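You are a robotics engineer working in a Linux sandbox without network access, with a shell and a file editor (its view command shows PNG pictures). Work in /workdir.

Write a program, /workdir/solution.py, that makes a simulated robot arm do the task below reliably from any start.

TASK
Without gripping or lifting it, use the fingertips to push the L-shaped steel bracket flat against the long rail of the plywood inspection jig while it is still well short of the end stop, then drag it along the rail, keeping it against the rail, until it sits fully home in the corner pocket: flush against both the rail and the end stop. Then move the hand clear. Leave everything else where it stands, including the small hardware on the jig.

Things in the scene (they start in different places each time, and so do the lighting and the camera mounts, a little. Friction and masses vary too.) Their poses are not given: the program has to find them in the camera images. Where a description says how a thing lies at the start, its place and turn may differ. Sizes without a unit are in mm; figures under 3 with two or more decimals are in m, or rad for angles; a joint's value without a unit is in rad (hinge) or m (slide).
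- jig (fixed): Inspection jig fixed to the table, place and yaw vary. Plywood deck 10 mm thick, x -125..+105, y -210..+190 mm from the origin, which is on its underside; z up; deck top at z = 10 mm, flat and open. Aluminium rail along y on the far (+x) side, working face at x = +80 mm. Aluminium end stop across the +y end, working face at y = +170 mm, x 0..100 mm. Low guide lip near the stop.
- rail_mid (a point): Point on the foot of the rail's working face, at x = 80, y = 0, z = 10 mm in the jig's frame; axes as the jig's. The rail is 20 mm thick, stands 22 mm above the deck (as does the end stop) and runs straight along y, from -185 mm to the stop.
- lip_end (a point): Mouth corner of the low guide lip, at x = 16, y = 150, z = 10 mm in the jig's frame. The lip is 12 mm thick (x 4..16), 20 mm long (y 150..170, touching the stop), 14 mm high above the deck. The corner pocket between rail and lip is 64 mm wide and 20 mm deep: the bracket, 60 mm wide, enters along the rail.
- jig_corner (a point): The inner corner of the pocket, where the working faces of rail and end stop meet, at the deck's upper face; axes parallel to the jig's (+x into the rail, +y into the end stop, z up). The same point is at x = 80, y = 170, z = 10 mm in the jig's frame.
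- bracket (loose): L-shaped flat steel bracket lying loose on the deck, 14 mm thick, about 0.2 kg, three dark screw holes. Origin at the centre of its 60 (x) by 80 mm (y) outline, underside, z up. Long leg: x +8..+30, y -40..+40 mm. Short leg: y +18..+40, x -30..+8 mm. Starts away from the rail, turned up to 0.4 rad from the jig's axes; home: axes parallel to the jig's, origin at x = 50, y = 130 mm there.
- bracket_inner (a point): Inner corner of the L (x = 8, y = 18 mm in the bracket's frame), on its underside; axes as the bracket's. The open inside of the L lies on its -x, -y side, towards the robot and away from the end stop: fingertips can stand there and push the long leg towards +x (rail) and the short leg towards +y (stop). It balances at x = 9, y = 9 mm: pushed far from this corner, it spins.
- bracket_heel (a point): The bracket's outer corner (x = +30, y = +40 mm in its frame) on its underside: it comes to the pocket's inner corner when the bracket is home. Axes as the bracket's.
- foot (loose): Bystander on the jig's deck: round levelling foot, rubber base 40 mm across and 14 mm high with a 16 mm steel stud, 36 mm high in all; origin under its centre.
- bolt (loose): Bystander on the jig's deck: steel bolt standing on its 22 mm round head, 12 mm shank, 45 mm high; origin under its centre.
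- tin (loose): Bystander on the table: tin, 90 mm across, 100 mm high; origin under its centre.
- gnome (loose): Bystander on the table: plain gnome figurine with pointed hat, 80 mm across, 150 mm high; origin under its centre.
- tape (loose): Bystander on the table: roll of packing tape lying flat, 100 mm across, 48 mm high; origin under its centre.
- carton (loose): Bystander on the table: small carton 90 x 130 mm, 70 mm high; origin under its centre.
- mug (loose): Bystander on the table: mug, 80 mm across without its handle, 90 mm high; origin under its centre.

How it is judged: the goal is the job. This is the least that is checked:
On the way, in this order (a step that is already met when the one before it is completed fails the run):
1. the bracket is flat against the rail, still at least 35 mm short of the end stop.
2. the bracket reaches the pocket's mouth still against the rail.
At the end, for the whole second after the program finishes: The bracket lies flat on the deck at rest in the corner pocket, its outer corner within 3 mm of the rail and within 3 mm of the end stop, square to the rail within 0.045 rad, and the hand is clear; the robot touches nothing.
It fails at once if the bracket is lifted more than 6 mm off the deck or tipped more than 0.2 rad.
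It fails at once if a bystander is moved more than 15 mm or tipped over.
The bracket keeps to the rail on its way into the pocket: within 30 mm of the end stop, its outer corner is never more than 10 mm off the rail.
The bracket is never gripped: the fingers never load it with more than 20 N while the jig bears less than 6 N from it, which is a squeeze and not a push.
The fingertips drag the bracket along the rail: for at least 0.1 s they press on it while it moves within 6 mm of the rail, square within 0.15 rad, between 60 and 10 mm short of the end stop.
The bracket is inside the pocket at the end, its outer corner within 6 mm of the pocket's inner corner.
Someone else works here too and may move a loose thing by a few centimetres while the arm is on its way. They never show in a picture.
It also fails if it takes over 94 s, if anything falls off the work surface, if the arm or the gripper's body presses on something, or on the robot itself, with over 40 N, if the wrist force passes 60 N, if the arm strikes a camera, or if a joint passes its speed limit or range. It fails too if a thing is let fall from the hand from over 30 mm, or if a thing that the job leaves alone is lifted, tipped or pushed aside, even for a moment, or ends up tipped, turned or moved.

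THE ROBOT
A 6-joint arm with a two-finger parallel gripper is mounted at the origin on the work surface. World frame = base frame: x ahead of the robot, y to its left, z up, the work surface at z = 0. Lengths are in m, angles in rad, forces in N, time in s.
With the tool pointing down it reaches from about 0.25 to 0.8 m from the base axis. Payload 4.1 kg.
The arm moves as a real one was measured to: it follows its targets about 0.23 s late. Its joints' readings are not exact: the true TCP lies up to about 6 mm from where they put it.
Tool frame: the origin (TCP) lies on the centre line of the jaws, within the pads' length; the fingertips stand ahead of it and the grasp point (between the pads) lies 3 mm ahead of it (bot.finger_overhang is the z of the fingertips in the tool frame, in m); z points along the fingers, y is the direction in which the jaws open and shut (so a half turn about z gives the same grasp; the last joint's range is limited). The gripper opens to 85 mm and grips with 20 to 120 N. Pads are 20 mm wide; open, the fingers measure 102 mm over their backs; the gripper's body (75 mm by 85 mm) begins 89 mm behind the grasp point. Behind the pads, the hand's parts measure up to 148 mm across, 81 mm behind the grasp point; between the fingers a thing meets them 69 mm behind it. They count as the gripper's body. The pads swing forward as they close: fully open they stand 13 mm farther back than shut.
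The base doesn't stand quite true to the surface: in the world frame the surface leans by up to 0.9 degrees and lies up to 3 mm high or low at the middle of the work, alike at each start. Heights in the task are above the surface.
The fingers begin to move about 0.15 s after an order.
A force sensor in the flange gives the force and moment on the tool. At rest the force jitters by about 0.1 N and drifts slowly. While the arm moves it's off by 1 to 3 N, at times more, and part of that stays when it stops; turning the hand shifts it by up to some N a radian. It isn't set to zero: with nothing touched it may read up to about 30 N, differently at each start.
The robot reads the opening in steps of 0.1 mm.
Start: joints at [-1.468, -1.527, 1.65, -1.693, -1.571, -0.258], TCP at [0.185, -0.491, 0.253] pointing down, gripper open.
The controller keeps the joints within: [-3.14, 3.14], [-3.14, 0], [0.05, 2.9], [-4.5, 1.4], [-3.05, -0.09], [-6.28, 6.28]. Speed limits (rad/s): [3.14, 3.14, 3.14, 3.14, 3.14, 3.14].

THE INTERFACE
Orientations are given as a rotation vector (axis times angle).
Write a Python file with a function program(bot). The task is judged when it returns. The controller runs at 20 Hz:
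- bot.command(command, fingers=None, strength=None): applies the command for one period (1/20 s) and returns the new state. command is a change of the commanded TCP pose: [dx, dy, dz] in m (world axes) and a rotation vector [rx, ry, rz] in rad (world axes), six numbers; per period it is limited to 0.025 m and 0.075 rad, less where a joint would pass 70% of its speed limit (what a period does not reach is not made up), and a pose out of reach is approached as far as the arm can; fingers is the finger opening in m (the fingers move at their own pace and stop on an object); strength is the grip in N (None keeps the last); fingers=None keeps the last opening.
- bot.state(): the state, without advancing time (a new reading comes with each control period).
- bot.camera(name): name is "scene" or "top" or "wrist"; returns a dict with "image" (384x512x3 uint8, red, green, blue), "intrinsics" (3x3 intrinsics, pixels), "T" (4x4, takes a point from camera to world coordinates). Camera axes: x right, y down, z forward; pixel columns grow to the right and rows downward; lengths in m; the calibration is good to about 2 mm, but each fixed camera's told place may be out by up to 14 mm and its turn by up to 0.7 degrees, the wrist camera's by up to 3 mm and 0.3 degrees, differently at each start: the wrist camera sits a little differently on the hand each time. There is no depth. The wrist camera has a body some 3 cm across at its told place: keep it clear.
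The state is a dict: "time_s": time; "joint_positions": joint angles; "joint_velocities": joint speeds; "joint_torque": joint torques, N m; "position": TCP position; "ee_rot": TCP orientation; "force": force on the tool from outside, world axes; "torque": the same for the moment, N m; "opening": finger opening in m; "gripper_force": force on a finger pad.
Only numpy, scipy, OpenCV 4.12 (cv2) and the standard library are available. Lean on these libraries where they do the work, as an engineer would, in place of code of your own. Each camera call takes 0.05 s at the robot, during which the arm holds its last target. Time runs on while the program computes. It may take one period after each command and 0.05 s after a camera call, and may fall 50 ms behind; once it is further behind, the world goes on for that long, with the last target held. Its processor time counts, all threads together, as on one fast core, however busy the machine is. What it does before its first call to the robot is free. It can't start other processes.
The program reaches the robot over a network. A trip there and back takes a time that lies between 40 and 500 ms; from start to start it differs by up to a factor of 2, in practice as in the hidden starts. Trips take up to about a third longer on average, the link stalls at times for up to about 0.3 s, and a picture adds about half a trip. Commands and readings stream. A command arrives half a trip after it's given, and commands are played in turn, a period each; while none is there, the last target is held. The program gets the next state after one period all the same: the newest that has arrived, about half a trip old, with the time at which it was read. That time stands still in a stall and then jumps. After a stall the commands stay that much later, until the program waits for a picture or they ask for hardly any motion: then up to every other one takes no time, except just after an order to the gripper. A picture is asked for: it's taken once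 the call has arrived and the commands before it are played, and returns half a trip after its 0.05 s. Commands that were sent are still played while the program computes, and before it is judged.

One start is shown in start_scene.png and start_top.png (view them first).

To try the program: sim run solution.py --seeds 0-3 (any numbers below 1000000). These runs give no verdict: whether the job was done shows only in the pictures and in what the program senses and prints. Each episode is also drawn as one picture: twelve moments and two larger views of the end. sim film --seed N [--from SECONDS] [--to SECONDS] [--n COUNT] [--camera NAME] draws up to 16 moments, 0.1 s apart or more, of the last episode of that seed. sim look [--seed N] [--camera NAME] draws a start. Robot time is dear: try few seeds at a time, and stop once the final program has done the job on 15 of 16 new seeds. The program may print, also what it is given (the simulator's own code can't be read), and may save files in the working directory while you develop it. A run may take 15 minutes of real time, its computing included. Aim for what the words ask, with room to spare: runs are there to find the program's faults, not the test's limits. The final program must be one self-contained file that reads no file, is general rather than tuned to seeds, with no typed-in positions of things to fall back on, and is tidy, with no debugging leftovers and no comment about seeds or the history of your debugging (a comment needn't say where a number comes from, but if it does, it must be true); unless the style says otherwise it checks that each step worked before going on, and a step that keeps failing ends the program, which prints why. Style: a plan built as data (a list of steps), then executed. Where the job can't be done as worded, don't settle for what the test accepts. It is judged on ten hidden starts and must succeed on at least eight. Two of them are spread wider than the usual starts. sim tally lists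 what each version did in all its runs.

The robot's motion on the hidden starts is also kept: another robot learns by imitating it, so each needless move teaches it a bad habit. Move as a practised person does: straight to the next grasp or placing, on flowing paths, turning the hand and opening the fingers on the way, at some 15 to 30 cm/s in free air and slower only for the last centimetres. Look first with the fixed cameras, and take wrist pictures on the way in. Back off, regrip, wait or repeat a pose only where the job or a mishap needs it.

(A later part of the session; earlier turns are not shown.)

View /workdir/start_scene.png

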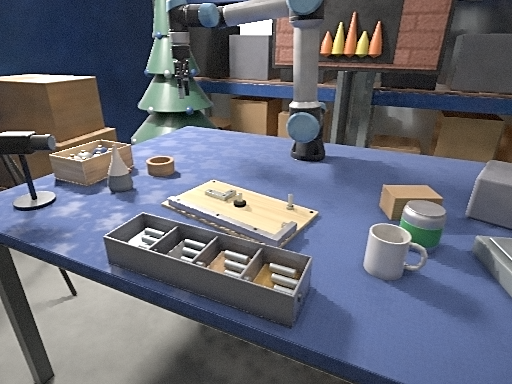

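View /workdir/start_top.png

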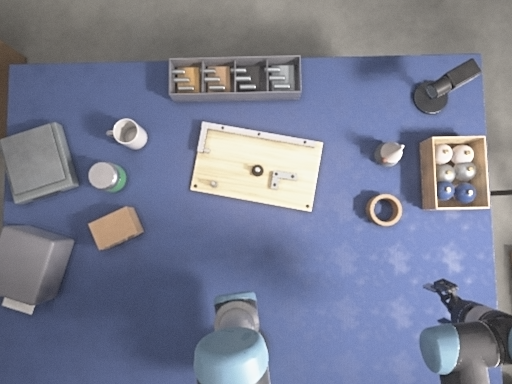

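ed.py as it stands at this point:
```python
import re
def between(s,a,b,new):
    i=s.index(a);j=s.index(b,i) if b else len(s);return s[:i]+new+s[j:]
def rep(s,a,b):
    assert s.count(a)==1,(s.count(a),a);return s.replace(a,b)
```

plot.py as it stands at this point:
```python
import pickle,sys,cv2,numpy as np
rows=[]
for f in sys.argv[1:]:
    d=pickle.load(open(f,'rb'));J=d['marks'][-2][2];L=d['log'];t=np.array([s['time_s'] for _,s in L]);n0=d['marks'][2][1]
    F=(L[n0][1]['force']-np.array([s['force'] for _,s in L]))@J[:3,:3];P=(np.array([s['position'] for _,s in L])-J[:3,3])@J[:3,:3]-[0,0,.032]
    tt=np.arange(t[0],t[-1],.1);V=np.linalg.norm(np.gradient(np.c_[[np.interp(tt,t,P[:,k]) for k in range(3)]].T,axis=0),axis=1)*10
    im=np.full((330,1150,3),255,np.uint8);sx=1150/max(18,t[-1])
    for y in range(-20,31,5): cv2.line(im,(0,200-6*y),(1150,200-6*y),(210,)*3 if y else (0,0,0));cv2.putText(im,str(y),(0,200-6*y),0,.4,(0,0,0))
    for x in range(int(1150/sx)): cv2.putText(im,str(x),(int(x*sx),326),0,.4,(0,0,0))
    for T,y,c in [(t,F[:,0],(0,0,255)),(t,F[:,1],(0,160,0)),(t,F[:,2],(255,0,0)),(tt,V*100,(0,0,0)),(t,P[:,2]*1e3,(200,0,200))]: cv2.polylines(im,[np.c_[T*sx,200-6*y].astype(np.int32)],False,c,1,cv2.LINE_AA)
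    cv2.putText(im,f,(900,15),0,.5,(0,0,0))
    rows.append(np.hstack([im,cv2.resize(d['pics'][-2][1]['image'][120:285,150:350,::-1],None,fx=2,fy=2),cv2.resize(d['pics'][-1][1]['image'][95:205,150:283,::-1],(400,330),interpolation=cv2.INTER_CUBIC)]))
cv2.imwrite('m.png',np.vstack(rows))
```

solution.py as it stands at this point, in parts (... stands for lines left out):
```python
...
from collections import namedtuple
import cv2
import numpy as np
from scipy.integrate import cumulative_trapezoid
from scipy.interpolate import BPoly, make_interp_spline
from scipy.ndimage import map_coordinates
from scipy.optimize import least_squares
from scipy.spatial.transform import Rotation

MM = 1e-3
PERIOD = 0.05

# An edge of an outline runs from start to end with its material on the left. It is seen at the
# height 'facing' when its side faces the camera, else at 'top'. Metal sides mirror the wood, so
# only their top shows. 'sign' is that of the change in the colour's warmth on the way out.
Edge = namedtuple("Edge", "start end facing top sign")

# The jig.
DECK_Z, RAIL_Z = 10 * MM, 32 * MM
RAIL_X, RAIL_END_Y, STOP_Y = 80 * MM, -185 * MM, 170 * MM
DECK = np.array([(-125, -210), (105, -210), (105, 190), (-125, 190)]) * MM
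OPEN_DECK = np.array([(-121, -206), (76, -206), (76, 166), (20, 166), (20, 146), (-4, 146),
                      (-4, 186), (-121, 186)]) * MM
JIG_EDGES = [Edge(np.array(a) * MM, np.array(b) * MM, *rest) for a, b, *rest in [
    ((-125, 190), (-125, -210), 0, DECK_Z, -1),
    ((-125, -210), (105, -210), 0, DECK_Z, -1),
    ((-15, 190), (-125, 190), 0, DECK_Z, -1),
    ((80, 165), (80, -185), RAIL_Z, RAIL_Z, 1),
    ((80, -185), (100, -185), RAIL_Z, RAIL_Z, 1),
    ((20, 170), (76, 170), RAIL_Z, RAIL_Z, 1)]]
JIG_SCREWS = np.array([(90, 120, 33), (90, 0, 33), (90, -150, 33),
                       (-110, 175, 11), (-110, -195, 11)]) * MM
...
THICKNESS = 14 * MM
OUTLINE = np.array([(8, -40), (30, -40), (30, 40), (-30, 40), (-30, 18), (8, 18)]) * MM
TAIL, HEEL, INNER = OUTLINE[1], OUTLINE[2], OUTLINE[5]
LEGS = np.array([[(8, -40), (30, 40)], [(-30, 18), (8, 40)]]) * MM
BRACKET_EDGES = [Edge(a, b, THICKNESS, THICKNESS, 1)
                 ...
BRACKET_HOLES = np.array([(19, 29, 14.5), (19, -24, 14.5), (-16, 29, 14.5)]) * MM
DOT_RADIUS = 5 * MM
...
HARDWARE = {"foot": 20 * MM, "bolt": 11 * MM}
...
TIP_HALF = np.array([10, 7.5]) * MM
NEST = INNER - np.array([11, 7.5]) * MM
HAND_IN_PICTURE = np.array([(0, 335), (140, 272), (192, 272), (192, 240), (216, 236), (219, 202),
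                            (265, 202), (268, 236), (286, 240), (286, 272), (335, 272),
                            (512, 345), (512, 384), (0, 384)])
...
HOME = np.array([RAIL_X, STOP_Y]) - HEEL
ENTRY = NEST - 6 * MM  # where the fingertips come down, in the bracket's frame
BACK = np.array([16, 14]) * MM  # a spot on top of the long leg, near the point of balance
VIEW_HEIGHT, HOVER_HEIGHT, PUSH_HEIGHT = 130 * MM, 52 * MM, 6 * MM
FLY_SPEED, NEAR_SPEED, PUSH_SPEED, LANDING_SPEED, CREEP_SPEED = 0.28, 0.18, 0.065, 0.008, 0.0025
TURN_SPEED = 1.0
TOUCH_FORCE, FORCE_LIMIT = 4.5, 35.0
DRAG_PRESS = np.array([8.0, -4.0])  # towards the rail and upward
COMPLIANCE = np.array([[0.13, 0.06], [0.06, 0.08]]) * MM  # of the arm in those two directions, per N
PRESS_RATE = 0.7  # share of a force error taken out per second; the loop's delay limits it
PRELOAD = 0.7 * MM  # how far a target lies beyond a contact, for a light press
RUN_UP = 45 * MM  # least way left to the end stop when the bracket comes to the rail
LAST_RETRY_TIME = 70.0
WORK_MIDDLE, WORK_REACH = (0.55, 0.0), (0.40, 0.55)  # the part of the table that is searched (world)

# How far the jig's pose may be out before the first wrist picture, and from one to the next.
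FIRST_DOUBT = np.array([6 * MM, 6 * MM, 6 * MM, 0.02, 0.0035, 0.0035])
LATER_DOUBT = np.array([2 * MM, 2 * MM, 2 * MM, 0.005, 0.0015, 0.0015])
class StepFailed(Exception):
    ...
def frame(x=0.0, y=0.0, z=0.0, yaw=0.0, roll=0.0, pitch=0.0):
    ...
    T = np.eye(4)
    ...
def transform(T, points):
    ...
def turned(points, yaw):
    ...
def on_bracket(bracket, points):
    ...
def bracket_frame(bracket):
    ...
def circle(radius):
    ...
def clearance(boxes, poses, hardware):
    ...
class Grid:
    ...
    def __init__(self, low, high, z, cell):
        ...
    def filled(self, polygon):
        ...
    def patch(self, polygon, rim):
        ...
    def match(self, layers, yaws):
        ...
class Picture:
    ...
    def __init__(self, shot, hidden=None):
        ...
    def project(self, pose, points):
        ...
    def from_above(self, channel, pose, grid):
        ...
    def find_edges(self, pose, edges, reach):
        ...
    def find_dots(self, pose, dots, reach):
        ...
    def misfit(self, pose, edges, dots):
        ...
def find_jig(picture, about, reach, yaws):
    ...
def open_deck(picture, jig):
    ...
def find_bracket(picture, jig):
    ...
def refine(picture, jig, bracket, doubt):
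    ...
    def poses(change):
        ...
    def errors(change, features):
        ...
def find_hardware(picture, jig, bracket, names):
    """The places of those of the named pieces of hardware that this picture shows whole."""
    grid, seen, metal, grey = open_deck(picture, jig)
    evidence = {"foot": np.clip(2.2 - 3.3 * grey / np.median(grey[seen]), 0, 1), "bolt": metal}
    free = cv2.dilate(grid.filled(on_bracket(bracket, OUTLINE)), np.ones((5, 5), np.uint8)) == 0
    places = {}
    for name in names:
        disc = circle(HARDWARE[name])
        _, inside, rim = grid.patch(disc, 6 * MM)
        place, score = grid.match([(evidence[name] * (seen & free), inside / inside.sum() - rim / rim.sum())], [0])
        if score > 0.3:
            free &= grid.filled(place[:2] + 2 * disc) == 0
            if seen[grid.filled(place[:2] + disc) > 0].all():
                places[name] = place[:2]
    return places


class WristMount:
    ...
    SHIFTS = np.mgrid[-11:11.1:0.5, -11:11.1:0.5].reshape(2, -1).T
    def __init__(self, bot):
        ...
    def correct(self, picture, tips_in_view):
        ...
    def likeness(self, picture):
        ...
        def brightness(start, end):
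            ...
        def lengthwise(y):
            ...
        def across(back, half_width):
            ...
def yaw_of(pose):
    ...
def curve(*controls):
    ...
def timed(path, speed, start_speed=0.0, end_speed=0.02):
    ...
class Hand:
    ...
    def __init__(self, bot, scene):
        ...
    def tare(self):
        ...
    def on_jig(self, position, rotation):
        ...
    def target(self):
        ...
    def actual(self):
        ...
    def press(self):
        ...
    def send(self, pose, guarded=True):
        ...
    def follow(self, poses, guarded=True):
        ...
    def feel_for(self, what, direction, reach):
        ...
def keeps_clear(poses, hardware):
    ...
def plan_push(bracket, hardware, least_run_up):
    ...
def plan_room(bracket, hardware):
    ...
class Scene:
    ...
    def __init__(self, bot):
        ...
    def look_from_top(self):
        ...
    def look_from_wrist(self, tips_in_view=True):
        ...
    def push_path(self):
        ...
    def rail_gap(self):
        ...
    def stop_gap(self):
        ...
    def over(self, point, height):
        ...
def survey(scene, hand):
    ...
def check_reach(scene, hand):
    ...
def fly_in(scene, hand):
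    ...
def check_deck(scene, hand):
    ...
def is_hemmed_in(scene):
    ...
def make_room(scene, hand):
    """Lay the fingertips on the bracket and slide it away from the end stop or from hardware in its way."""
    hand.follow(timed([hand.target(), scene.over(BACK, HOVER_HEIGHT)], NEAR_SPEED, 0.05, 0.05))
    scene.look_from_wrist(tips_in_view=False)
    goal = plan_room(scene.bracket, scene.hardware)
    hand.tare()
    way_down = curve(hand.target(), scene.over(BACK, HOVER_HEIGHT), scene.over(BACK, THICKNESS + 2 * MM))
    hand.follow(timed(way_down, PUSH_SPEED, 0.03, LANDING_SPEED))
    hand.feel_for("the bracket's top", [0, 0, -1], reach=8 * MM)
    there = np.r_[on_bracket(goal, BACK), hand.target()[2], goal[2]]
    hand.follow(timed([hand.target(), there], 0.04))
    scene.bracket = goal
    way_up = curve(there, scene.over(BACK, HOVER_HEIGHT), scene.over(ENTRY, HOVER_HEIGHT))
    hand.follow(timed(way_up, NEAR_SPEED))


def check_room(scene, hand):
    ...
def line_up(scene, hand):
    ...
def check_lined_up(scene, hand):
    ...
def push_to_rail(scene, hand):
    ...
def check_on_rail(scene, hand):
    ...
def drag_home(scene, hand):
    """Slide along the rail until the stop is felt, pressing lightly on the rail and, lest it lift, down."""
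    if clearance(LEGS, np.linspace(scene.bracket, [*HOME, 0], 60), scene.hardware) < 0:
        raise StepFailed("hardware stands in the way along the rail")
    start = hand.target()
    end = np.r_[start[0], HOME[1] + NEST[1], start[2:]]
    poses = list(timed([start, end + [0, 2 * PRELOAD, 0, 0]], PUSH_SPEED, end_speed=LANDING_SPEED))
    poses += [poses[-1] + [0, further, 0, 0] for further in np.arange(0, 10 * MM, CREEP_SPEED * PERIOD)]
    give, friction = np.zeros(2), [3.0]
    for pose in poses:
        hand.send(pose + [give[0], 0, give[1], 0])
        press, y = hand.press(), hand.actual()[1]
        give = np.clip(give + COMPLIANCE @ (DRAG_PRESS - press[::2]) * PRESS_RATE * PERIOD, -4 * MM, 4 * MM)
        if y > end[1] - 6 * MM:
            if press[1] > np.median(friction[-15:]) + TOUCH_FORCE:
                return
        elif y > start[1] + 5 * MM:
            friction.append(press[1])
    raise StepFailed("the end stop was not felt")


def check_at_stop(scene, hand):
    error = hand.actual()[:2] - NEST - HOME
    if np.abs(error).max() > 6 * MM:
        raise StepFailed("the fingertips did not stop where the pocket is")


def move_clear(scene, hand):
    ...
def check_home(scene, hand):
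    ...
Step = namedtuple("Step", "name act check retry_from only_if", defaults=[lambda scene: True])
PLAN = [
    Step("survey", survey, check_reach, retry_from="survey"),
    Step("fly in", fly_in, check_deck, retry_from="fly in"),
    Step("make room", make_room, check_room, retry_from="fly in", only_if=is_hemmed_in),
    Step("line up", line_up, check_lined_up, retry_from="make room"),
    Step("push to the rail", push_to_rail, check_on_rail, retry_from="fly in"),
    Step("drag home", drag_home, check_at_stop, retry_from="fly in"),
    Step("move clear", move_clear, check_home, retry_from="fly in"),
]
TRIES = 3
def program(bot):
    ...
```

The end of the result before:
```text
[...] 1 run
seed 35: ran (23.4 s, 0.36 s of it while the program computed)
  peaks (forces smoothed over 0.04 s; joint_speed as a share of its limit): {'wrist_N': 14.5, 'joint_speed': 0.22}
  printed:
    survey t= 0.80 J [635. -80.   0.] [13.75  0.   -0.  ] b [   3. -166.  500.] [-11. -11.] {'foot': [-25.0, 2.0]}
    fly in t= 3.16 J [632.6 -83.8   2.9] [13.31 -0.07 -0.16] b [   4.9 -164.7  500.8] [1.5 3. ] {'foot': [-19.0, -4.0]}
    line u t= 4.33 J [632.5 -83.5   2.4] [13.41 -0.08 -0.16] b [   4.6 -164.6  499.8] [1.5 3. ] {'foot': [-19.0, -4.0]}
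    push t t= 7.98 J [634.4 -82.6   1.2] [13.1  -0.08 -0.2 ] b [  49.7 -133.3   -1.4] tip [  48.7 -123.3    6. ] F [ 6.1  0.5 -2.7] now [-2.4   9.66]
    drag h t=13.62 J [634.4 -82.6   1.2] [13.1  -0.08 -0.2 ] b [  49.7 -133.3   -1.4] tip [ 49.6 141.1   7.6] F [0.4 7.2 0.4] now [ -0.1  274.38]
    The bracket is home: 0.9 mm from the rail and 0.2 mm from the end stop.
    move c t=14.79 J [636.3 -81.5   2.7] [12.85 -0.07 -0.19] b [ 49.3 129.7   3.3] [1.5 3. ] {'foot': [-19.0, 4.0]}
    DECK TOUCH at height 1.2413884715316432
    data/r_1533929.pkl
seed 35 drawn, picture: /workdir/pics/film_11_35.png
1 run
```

```bash
cd /workdir; sed -i "s/n0=d\['marks'\]\[2\]\[1\]/n0=[m[1] for m in d['marks'] if m[0]=='line up'][-1]/" plot.py; python3 plot.py data/r_1521880.pkl data/r_1568097.pkl data/r_1533929.pkl; sim film --seed 165 --from 5.5 --to 9.5 --n 12 --camera wrist
```

View /workdir/m.png

```text
picture: /workdir/pics/part_0_165.png
```

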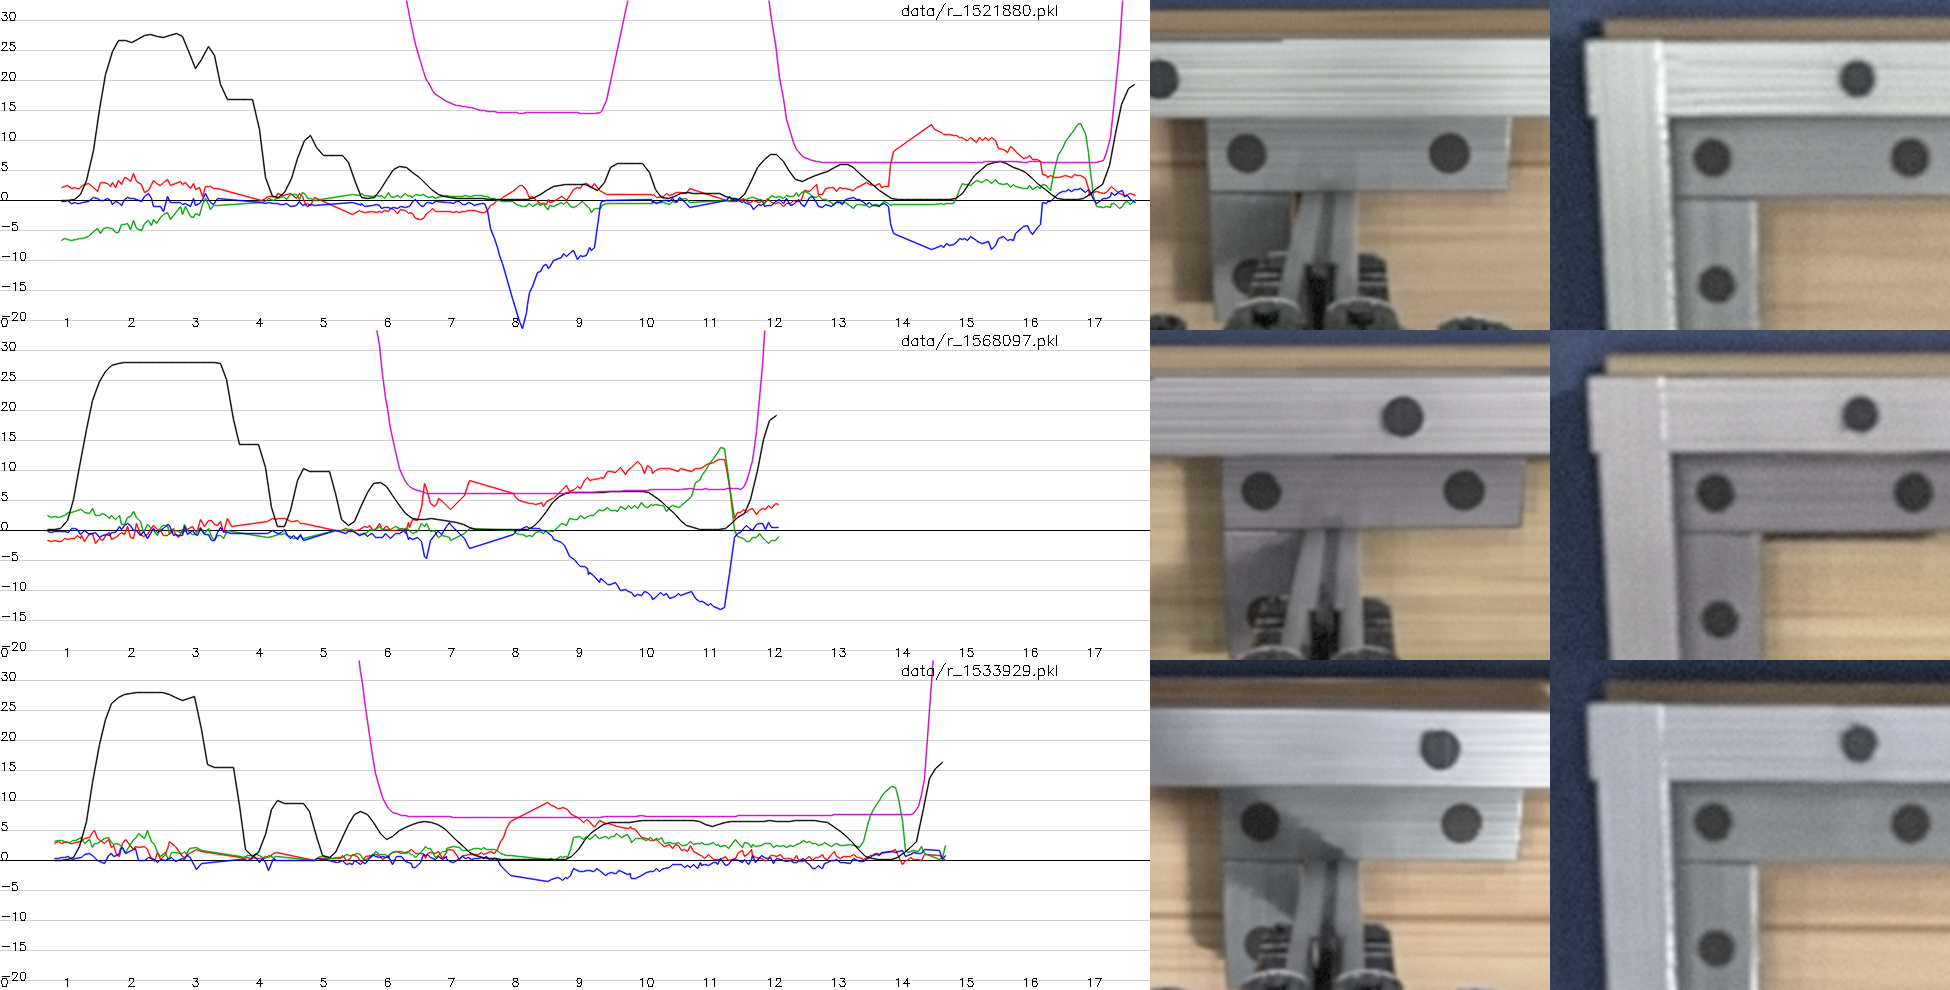

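```bash
cd /workdir; cat > e6.py <<'E'
from ed import *
s=open('solution.py').read()
s=rep(s,'np.array([8.0, -4.0])','np.array([9.0, -4.0])')
s=rep(s,'PRESS_RATE = 0.7 ','PRESS_RATE = 0.9 ')
s=rep(s,'PRELOAD = 0.7','TOE_IN = 0.005  # the drag aims this much into the rail, so that errors tend to keep the contact\nPRELOAD = 0.7')
s=between(s,'''    start = hand.target()
    end = np.r_[start[0], HOME''','def check_at_stop','''    start, stop = hand.target(), HOME[1] + NEST[1]
    heading, way = np.array([TOE_IN, 1, 0, 0]), stop + 2 * PRELOAD - start[1]
    poses = list(timed([start, start + way * heading], PUSH_SPEED, end_speed=LANDING_SPEED))
    poses += [poses[-1] + further * heading for further in np.arange(0, 10 * MM, CREEP_SPEED * PERIOD)]
    give, friction = np.zeros(4), [3.0]

    def press_at(pose):
        hand.send(pose + give)
        error = DRAG_PRESS - hand.press()[::2]
        give[::2] = np.clip(give[::2] + COMPLIANCE @ error * PRESS_RATE * PERIOD, -4 * MM, 4 * MM)
        return hand.press()

    for pose in poses:
        resistance, y = press_at(pose)[1], hand.actual()[1]
        if y > stop - 6 * MM:
            if resistance > np.median(friction[-15:]) + TOUCH_FORCE:
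                break
        elif y > start[1] + 5 * MM:
            friction.append(resistance)
    else:
        raise StepFailed("the end stop was not felt")
    for _ in range(round(1.5 / PERIOD)):
        if press_at(pose)[0] > TOUCH_FORCE:  # firm on the rail as well
            break


''')
s=rep(s,'''    hand.follow(timed([hand.target(), there], 0.04))
''','''    hand.follow(timed([hand.target(), there], 0.04, end_speed=LANDING_SPEED))
    hand.follow([there] * round(ARM_LAG / PERIOD))
''')
s=rep(s,'PERIOD = 0.05\n','PERIOD, ARM_LAG = 0.05, 0.23\n')
s=rep(s,'''    places = {}
''','''    free &= cv2.erode(grid.filled(DECK), np.ones((17, 17), np.uint8), borderValue=0) > 0
    places = {}
''')
open('solution.py','w').write(s)
E
python3 e6.py; cat solution.py rec.py > dev.py; sim run dev.py --seeds 1000-1005 | tee run.log; python3 plot.py $(grep -o 'data/r_.*pkl' run.log)
```

View /workdir/m.png

```text
seed 1000: ran (13.97 s, 0.36 s of it while the program computed)
  peaks (forces smoothed over 0.04 s; joint_speed as a share of its limit): {'wrist_N': 20.75, 'joint_speed': 0.2}
  printed:
    survey t= 0.65 J [520. -85.   0.] [-9.17  0.   -0.  ] b [-53. -18.   0.] [-11. -11.] {'foot': [-31.0, -148.0]}
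    fly in t= 2.80 J [516.  -95.3   6.8] [-8.43  0.28 -0.38] b [-55.1 -18.2 -12. ] [0.5 0.5] {'foot': [-31.0, -144.0], 'bolt': [-59.0, 114.0]}
    line u t= 3.92 J [515.4 -94.8   6.3] [-8.41  0.28 -0.38] b [-55.1 -18.  -10.5] [0.5 0.5] {'foot': [-31.0, -144.0], 'bolt': [-59.0, 114.0]}
    push t t= 7.58 J [515.7 -94.4   6.5] [-8.46  0.27 -0.38] b [50.   8.8  1. ] tip [47.1 18.7  5.9] F [ 8.9  1.1 -7.5] now [-3.09  9.47]
    drag h t=10.98 J [515.7 -94.4   6.5] [-8.46  0.27 -0.38] b [50.   8.8  1. ] tip [ 47.6 141.3   6.3] F [ 8.2 11.3 -3.9] now [ -2.39 132.53]
    The bracket is home: 0.3 mm from the rail and 0.2 mm from the end stop.
    move c t=12.18 J [517.2 -94.7   7.4] [-8.47  0.27 -0.37] b [ 49.8 129.8   1.5] [0.5 0.5] {'foot': [-31.0, -144.0], 'bolt': [-59.0, 114.0]}
    data/r_1545753.pkl
seed 1001: ran (14.94 s, 0.37 s of it while the program computed)
  peaks (forces smoothed over 0.04 s; joint_speed as a share of its limit): {'wrist_N': 21.95, 'joint_speed': 0.2}
  printed:
    survey t= 0.79 J [570. -15.   0.] [ 9.17  0.   -0.  ] b [-27. -22.   0.] [-11. -11.] {'foot': [-41.0, -152.0]}
    fly in t= 3.18 J [571.9  -8.7   4.4] [10.37  0.27 -0.23] b [-26.7 -18.   33. ] [4. 3.] {'foot': [-39.0, -146.0], 'bolt': [-83.0, 104.0]}
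    line u t= 4.48 J [571.9  -8.6   4. ] [10.41  0.42 -0.33] b [-27.2 -18.   31.3] [3.5 3. ] {'foot': [-39.0, -144.0], 'bolt': [-83.0, 106.0]}
    push t t= 8.12 J [572.6  -8.2   4.8] [10.37  0.42 -0.34] b [50.   3.2  1.6] tip [47.8 13.2  6. ] F [ 7.8  0.2 -5.1] now [-2.75  9.68]
    drag h t=11.84 J [572.6  -8.2   4.8] [10.37  0.42 -0.34] b [50.   3.2  1.6] tip [ 48.1 141.2   5.8] F [ 7.5 10.4 -4.1] now [ -1.86 137.98]
    The bracket is home: 0.4 mm from the rail and 0.1 mm from the end stop.
    move c t=13.06 J [573.3  -8.6   6.2] [10.34  0.42 -0.33] b [ 49.7 129.9   0.5] [3.5 3. ] {'foot': [-39.0, -144.0], 'bolt': [-83.0, 106.0]}
    data/r_1526810.pkl
seed 1002: ran (17.24 s, 0.35 s of it while the program computed)
  peaks (forces smoothed over 0.04 s; joint_speed as a share of its limit): {'wrist_N': 18.55, 'joint_speed': 0.18}
  printed:
    survey t= 0.69 J [550. -55.   0.] [-2.29  0.   -0.  ] b [ -77. -120. -600.] [-11. -11.] {'foot': [-21.0, -14.0]}
    fly in t= 2.69 J [546.8 -48.9   6.3] [-3.24  0.12 -0.27] b [ -75.7 -117.  -594.1] [0.  2.5] {'foot': [-21.0, -18.0], 'bolt': [-59.0, 92.0]}
    line u t= 3.94 J [545.5 -49.6   6.9] [-3.48  0.12 -0.26] b [ -76.  -117.3 -599.6] [0.  2.5] {'foot': [-23.0, -20.0], 'bolt': [-59.0, 92.0]}
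    push t t= 8.29 J [547.4 -48.5   6.4] [-3.27  0.14 -0.34] b [  49.8 -120.8    2. ] tip [  48.3 -109.5    5.9] F [ 7.5 -2.2 -2.9] now [-3.58  9.8 ]
    drag h t=14.17 J [547.4 -48.5   6.4] [-3.27  0.14 -0.34] b [  49.8 -120.8    2. ] tip [ 47.1 142.1   7.3] F [10.4  9.3 -6.9] now [ -2.69 262.89]
    The bracket is home: 0.4 mm from the rail and 0.0 mm from the end stop.
    move c t=15.37 J [547.6 -48.2   8.7] [-3.32  0.14 -0.32] b [ 49.7 129.9   1.4] [0.  2.5] {'foot': [-19.0, -10.0], 'bolt': [-59.0, 92.0]}
    data/r_1547198.pkl
seed 1003: ran (16.29 s, 0.35 s of it while the program computed)
  peaks (forces smoothed over 0.04 s; joint_speed as a share of its limit): {'wrist_N': 19.82, 'joint_speed': 0.21}
  printed:
    survey t= 0.86 J [505. -10.   0.] [ 4.58  0.   -0.  ] b [ -81.  -56. -100.] [-11. -11.] {'foot': [-25.0, -134.0]}
    fly in t= 3.02 J [502.5 -20.8   5.3] [ 4.77  0.38 -0.11] b [-82.4 -54.2 -79.4] [1. 3.] {'foot': [-25.0, -134.0], 'bolt': [-63.0, 100.0]}
    line u t= 4.28 J [502.1 -20.3   5.3] [ 4.82  0.37 -0.1 ] b [-82.4 -54.2 -80. ] [1. 3.] {'foot': [-25.0, -132.0], 'bolt': [-63.0, 100.0]}
    push t t= 8.95 J [503.1 -20.2   5.1] [ 4.82  0.37 -0.1 ] b [ 49.9 -24.7   0.9] tip [ 48.1 -14.9   6. ] F [ 8.   0.6 -6.3] now [-2.62  9.66]
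    drag h t=13.12 J [503.1 -20.2   5.1] [ 4.82  0.37 -0.1 ] b [ 49.9 -24.7   0.9] tip [ 48.7 141.2   6.8] F [ 7.  11.8 -3.1] now [ -1.26 165.89]
    The bracket is home: 0.3 mm from the rail and 0.2 mm from the end stop.
    move c t=14.31 J [504.5 -19.7   5.6] [ 4.76  0.37 -0.08] b [ 49.7 129.8   0.3] [1. 3.] {'foot': [-25.0, -132.0], 'bolt': [-63.0, 100.0]}
    data/r_1550192.pkl
seed 1004: ran (18.04 s, 0.33 s of it while the program computed)
  peaks (forces smoothed over 0.04 s; joint_speed as a share of its limit): {'wrist_N': 18.3, 'joint_speed': 0.18}
  printed:
    survey t= 1.03 J [530. -55.   0.] [-4.58  0.   -0.  ] b [ -77. -150.    0.] [-11. -11.] {'foot': [-39.0, -2.0]}
    fly in t= 2.87 J [537.3 -42.1   7.7] [-3.28  0.2  -0.02] b [ -78.  -149.6   40.5] [0.5 5. ] {'foot': [-35.0, -8.0]}
    line u t= 4.17 J [538.1 -40.3   7.9] [-3.35  0.2  -0.02] b [ -78.2 -150.6   38.2] [0.5 5. ] {'foot': [-35.0, -8.0]}
    push t t= 8.65 J [539.4 -40.    6.7] [-3.32  0.22 -0.15] b [  49.9 -114.7    0.8] tip [  47.5 -105.1    5.9] F [ 7.1 -0.2 -3.6] now [-3.65  9.04]
    drag h t=14.80 J [539.4 -40.    6.7] [-3.32  0.22 -0.15] b [  49.9 -114.7    0.8] tip [ 47.9 142.4   7.5] F [ 6.3 11.2 -0.6] now [ -1.92 257.02]
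    The bracket is home: 0.3 mm from the rail and 0.2 mm from the end stop.
    move c t=16.01 J [541.1 -39.6   8. ] [-3.31  0.23 -0.14] b [ 49.7 129.8   0.2] [0.5 5. ] {'foot': [-33.0, 0.0]}
    data/r_1507689.pkl
seed 1005: ran (17.04 s, 0.33 s of it while the program computed)
  peaks (forces smoothed over 0.04 s; joint_speed as a share of its limit): {'wrist_N': 29.09, 'joint_speed': 0.2}
  printed:
    survey t= 0.96 J [495.  15.   0.] [ 4.58  0.   -0.  ] b [ -13. -142.    0.] [-11. -11.] {'foot': [-29.0, -18.0]}
    fly in t= 3.06 J [511.9  21.7   7.3] [4.01 0.07 0.  ] b [ -11.3 -139.2   68.5] [ 1.  -2.5] {'foot': [-25.0, -18.0]}
    line u t= 4.33 J [511.6  21.6   7. ] [ 3.97  0.1  -0.02] b [ -11.7 -139.3   67.3] [ 1.  -2.5] {'foot': [-23.0, -20.0]}
    push t t= 7.61 J [511.8  22.    6.8] [ 3.91  0.1  -0.12] b [  49.9 -121.1    0.3] tip [  46.6 -111.4    5.9] F [13.9 -0.1 -8.8] now [-3.36  9.35]
    drag h t=13.78 J [511.8  22.    6.8] [ 3.91  0.1  -0.12] b [  49.9 -121.1    0.3] tip [ 47.6 142.3   6.8] F [ 6.8 12.4 -0.9] now [ -2.32 263.42]
    The bracket is home: 0.5 mm from the rail and 0.1 mm from the end stop.
    move c t=14.99 J [513.   22.7   9. ] [ 3.8   0.11 -0.1 ] b [ 49.5 129.8   1.1] [ 1.  -2.5] {'foot': [-23.0, -10.0]}
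    data/r_1525956.pkl
seed 1000 drawn, picture: /workdir/pics/film_17_1000.png
seed 1001 drawn, picture: /workdir/pics/film_17_1001.png
seed 1002 drawn, picture: /workdir/pics/film_17_1002.png
seed 1003 drawn, picture: /workdir/pics/film_17_1003.png
seed 1004 drawn, picture: /workdir/pics/film_17_1004.png
seed 1005 drawn, picture: /workdir/pics/film_17_1005.png
6 run
```

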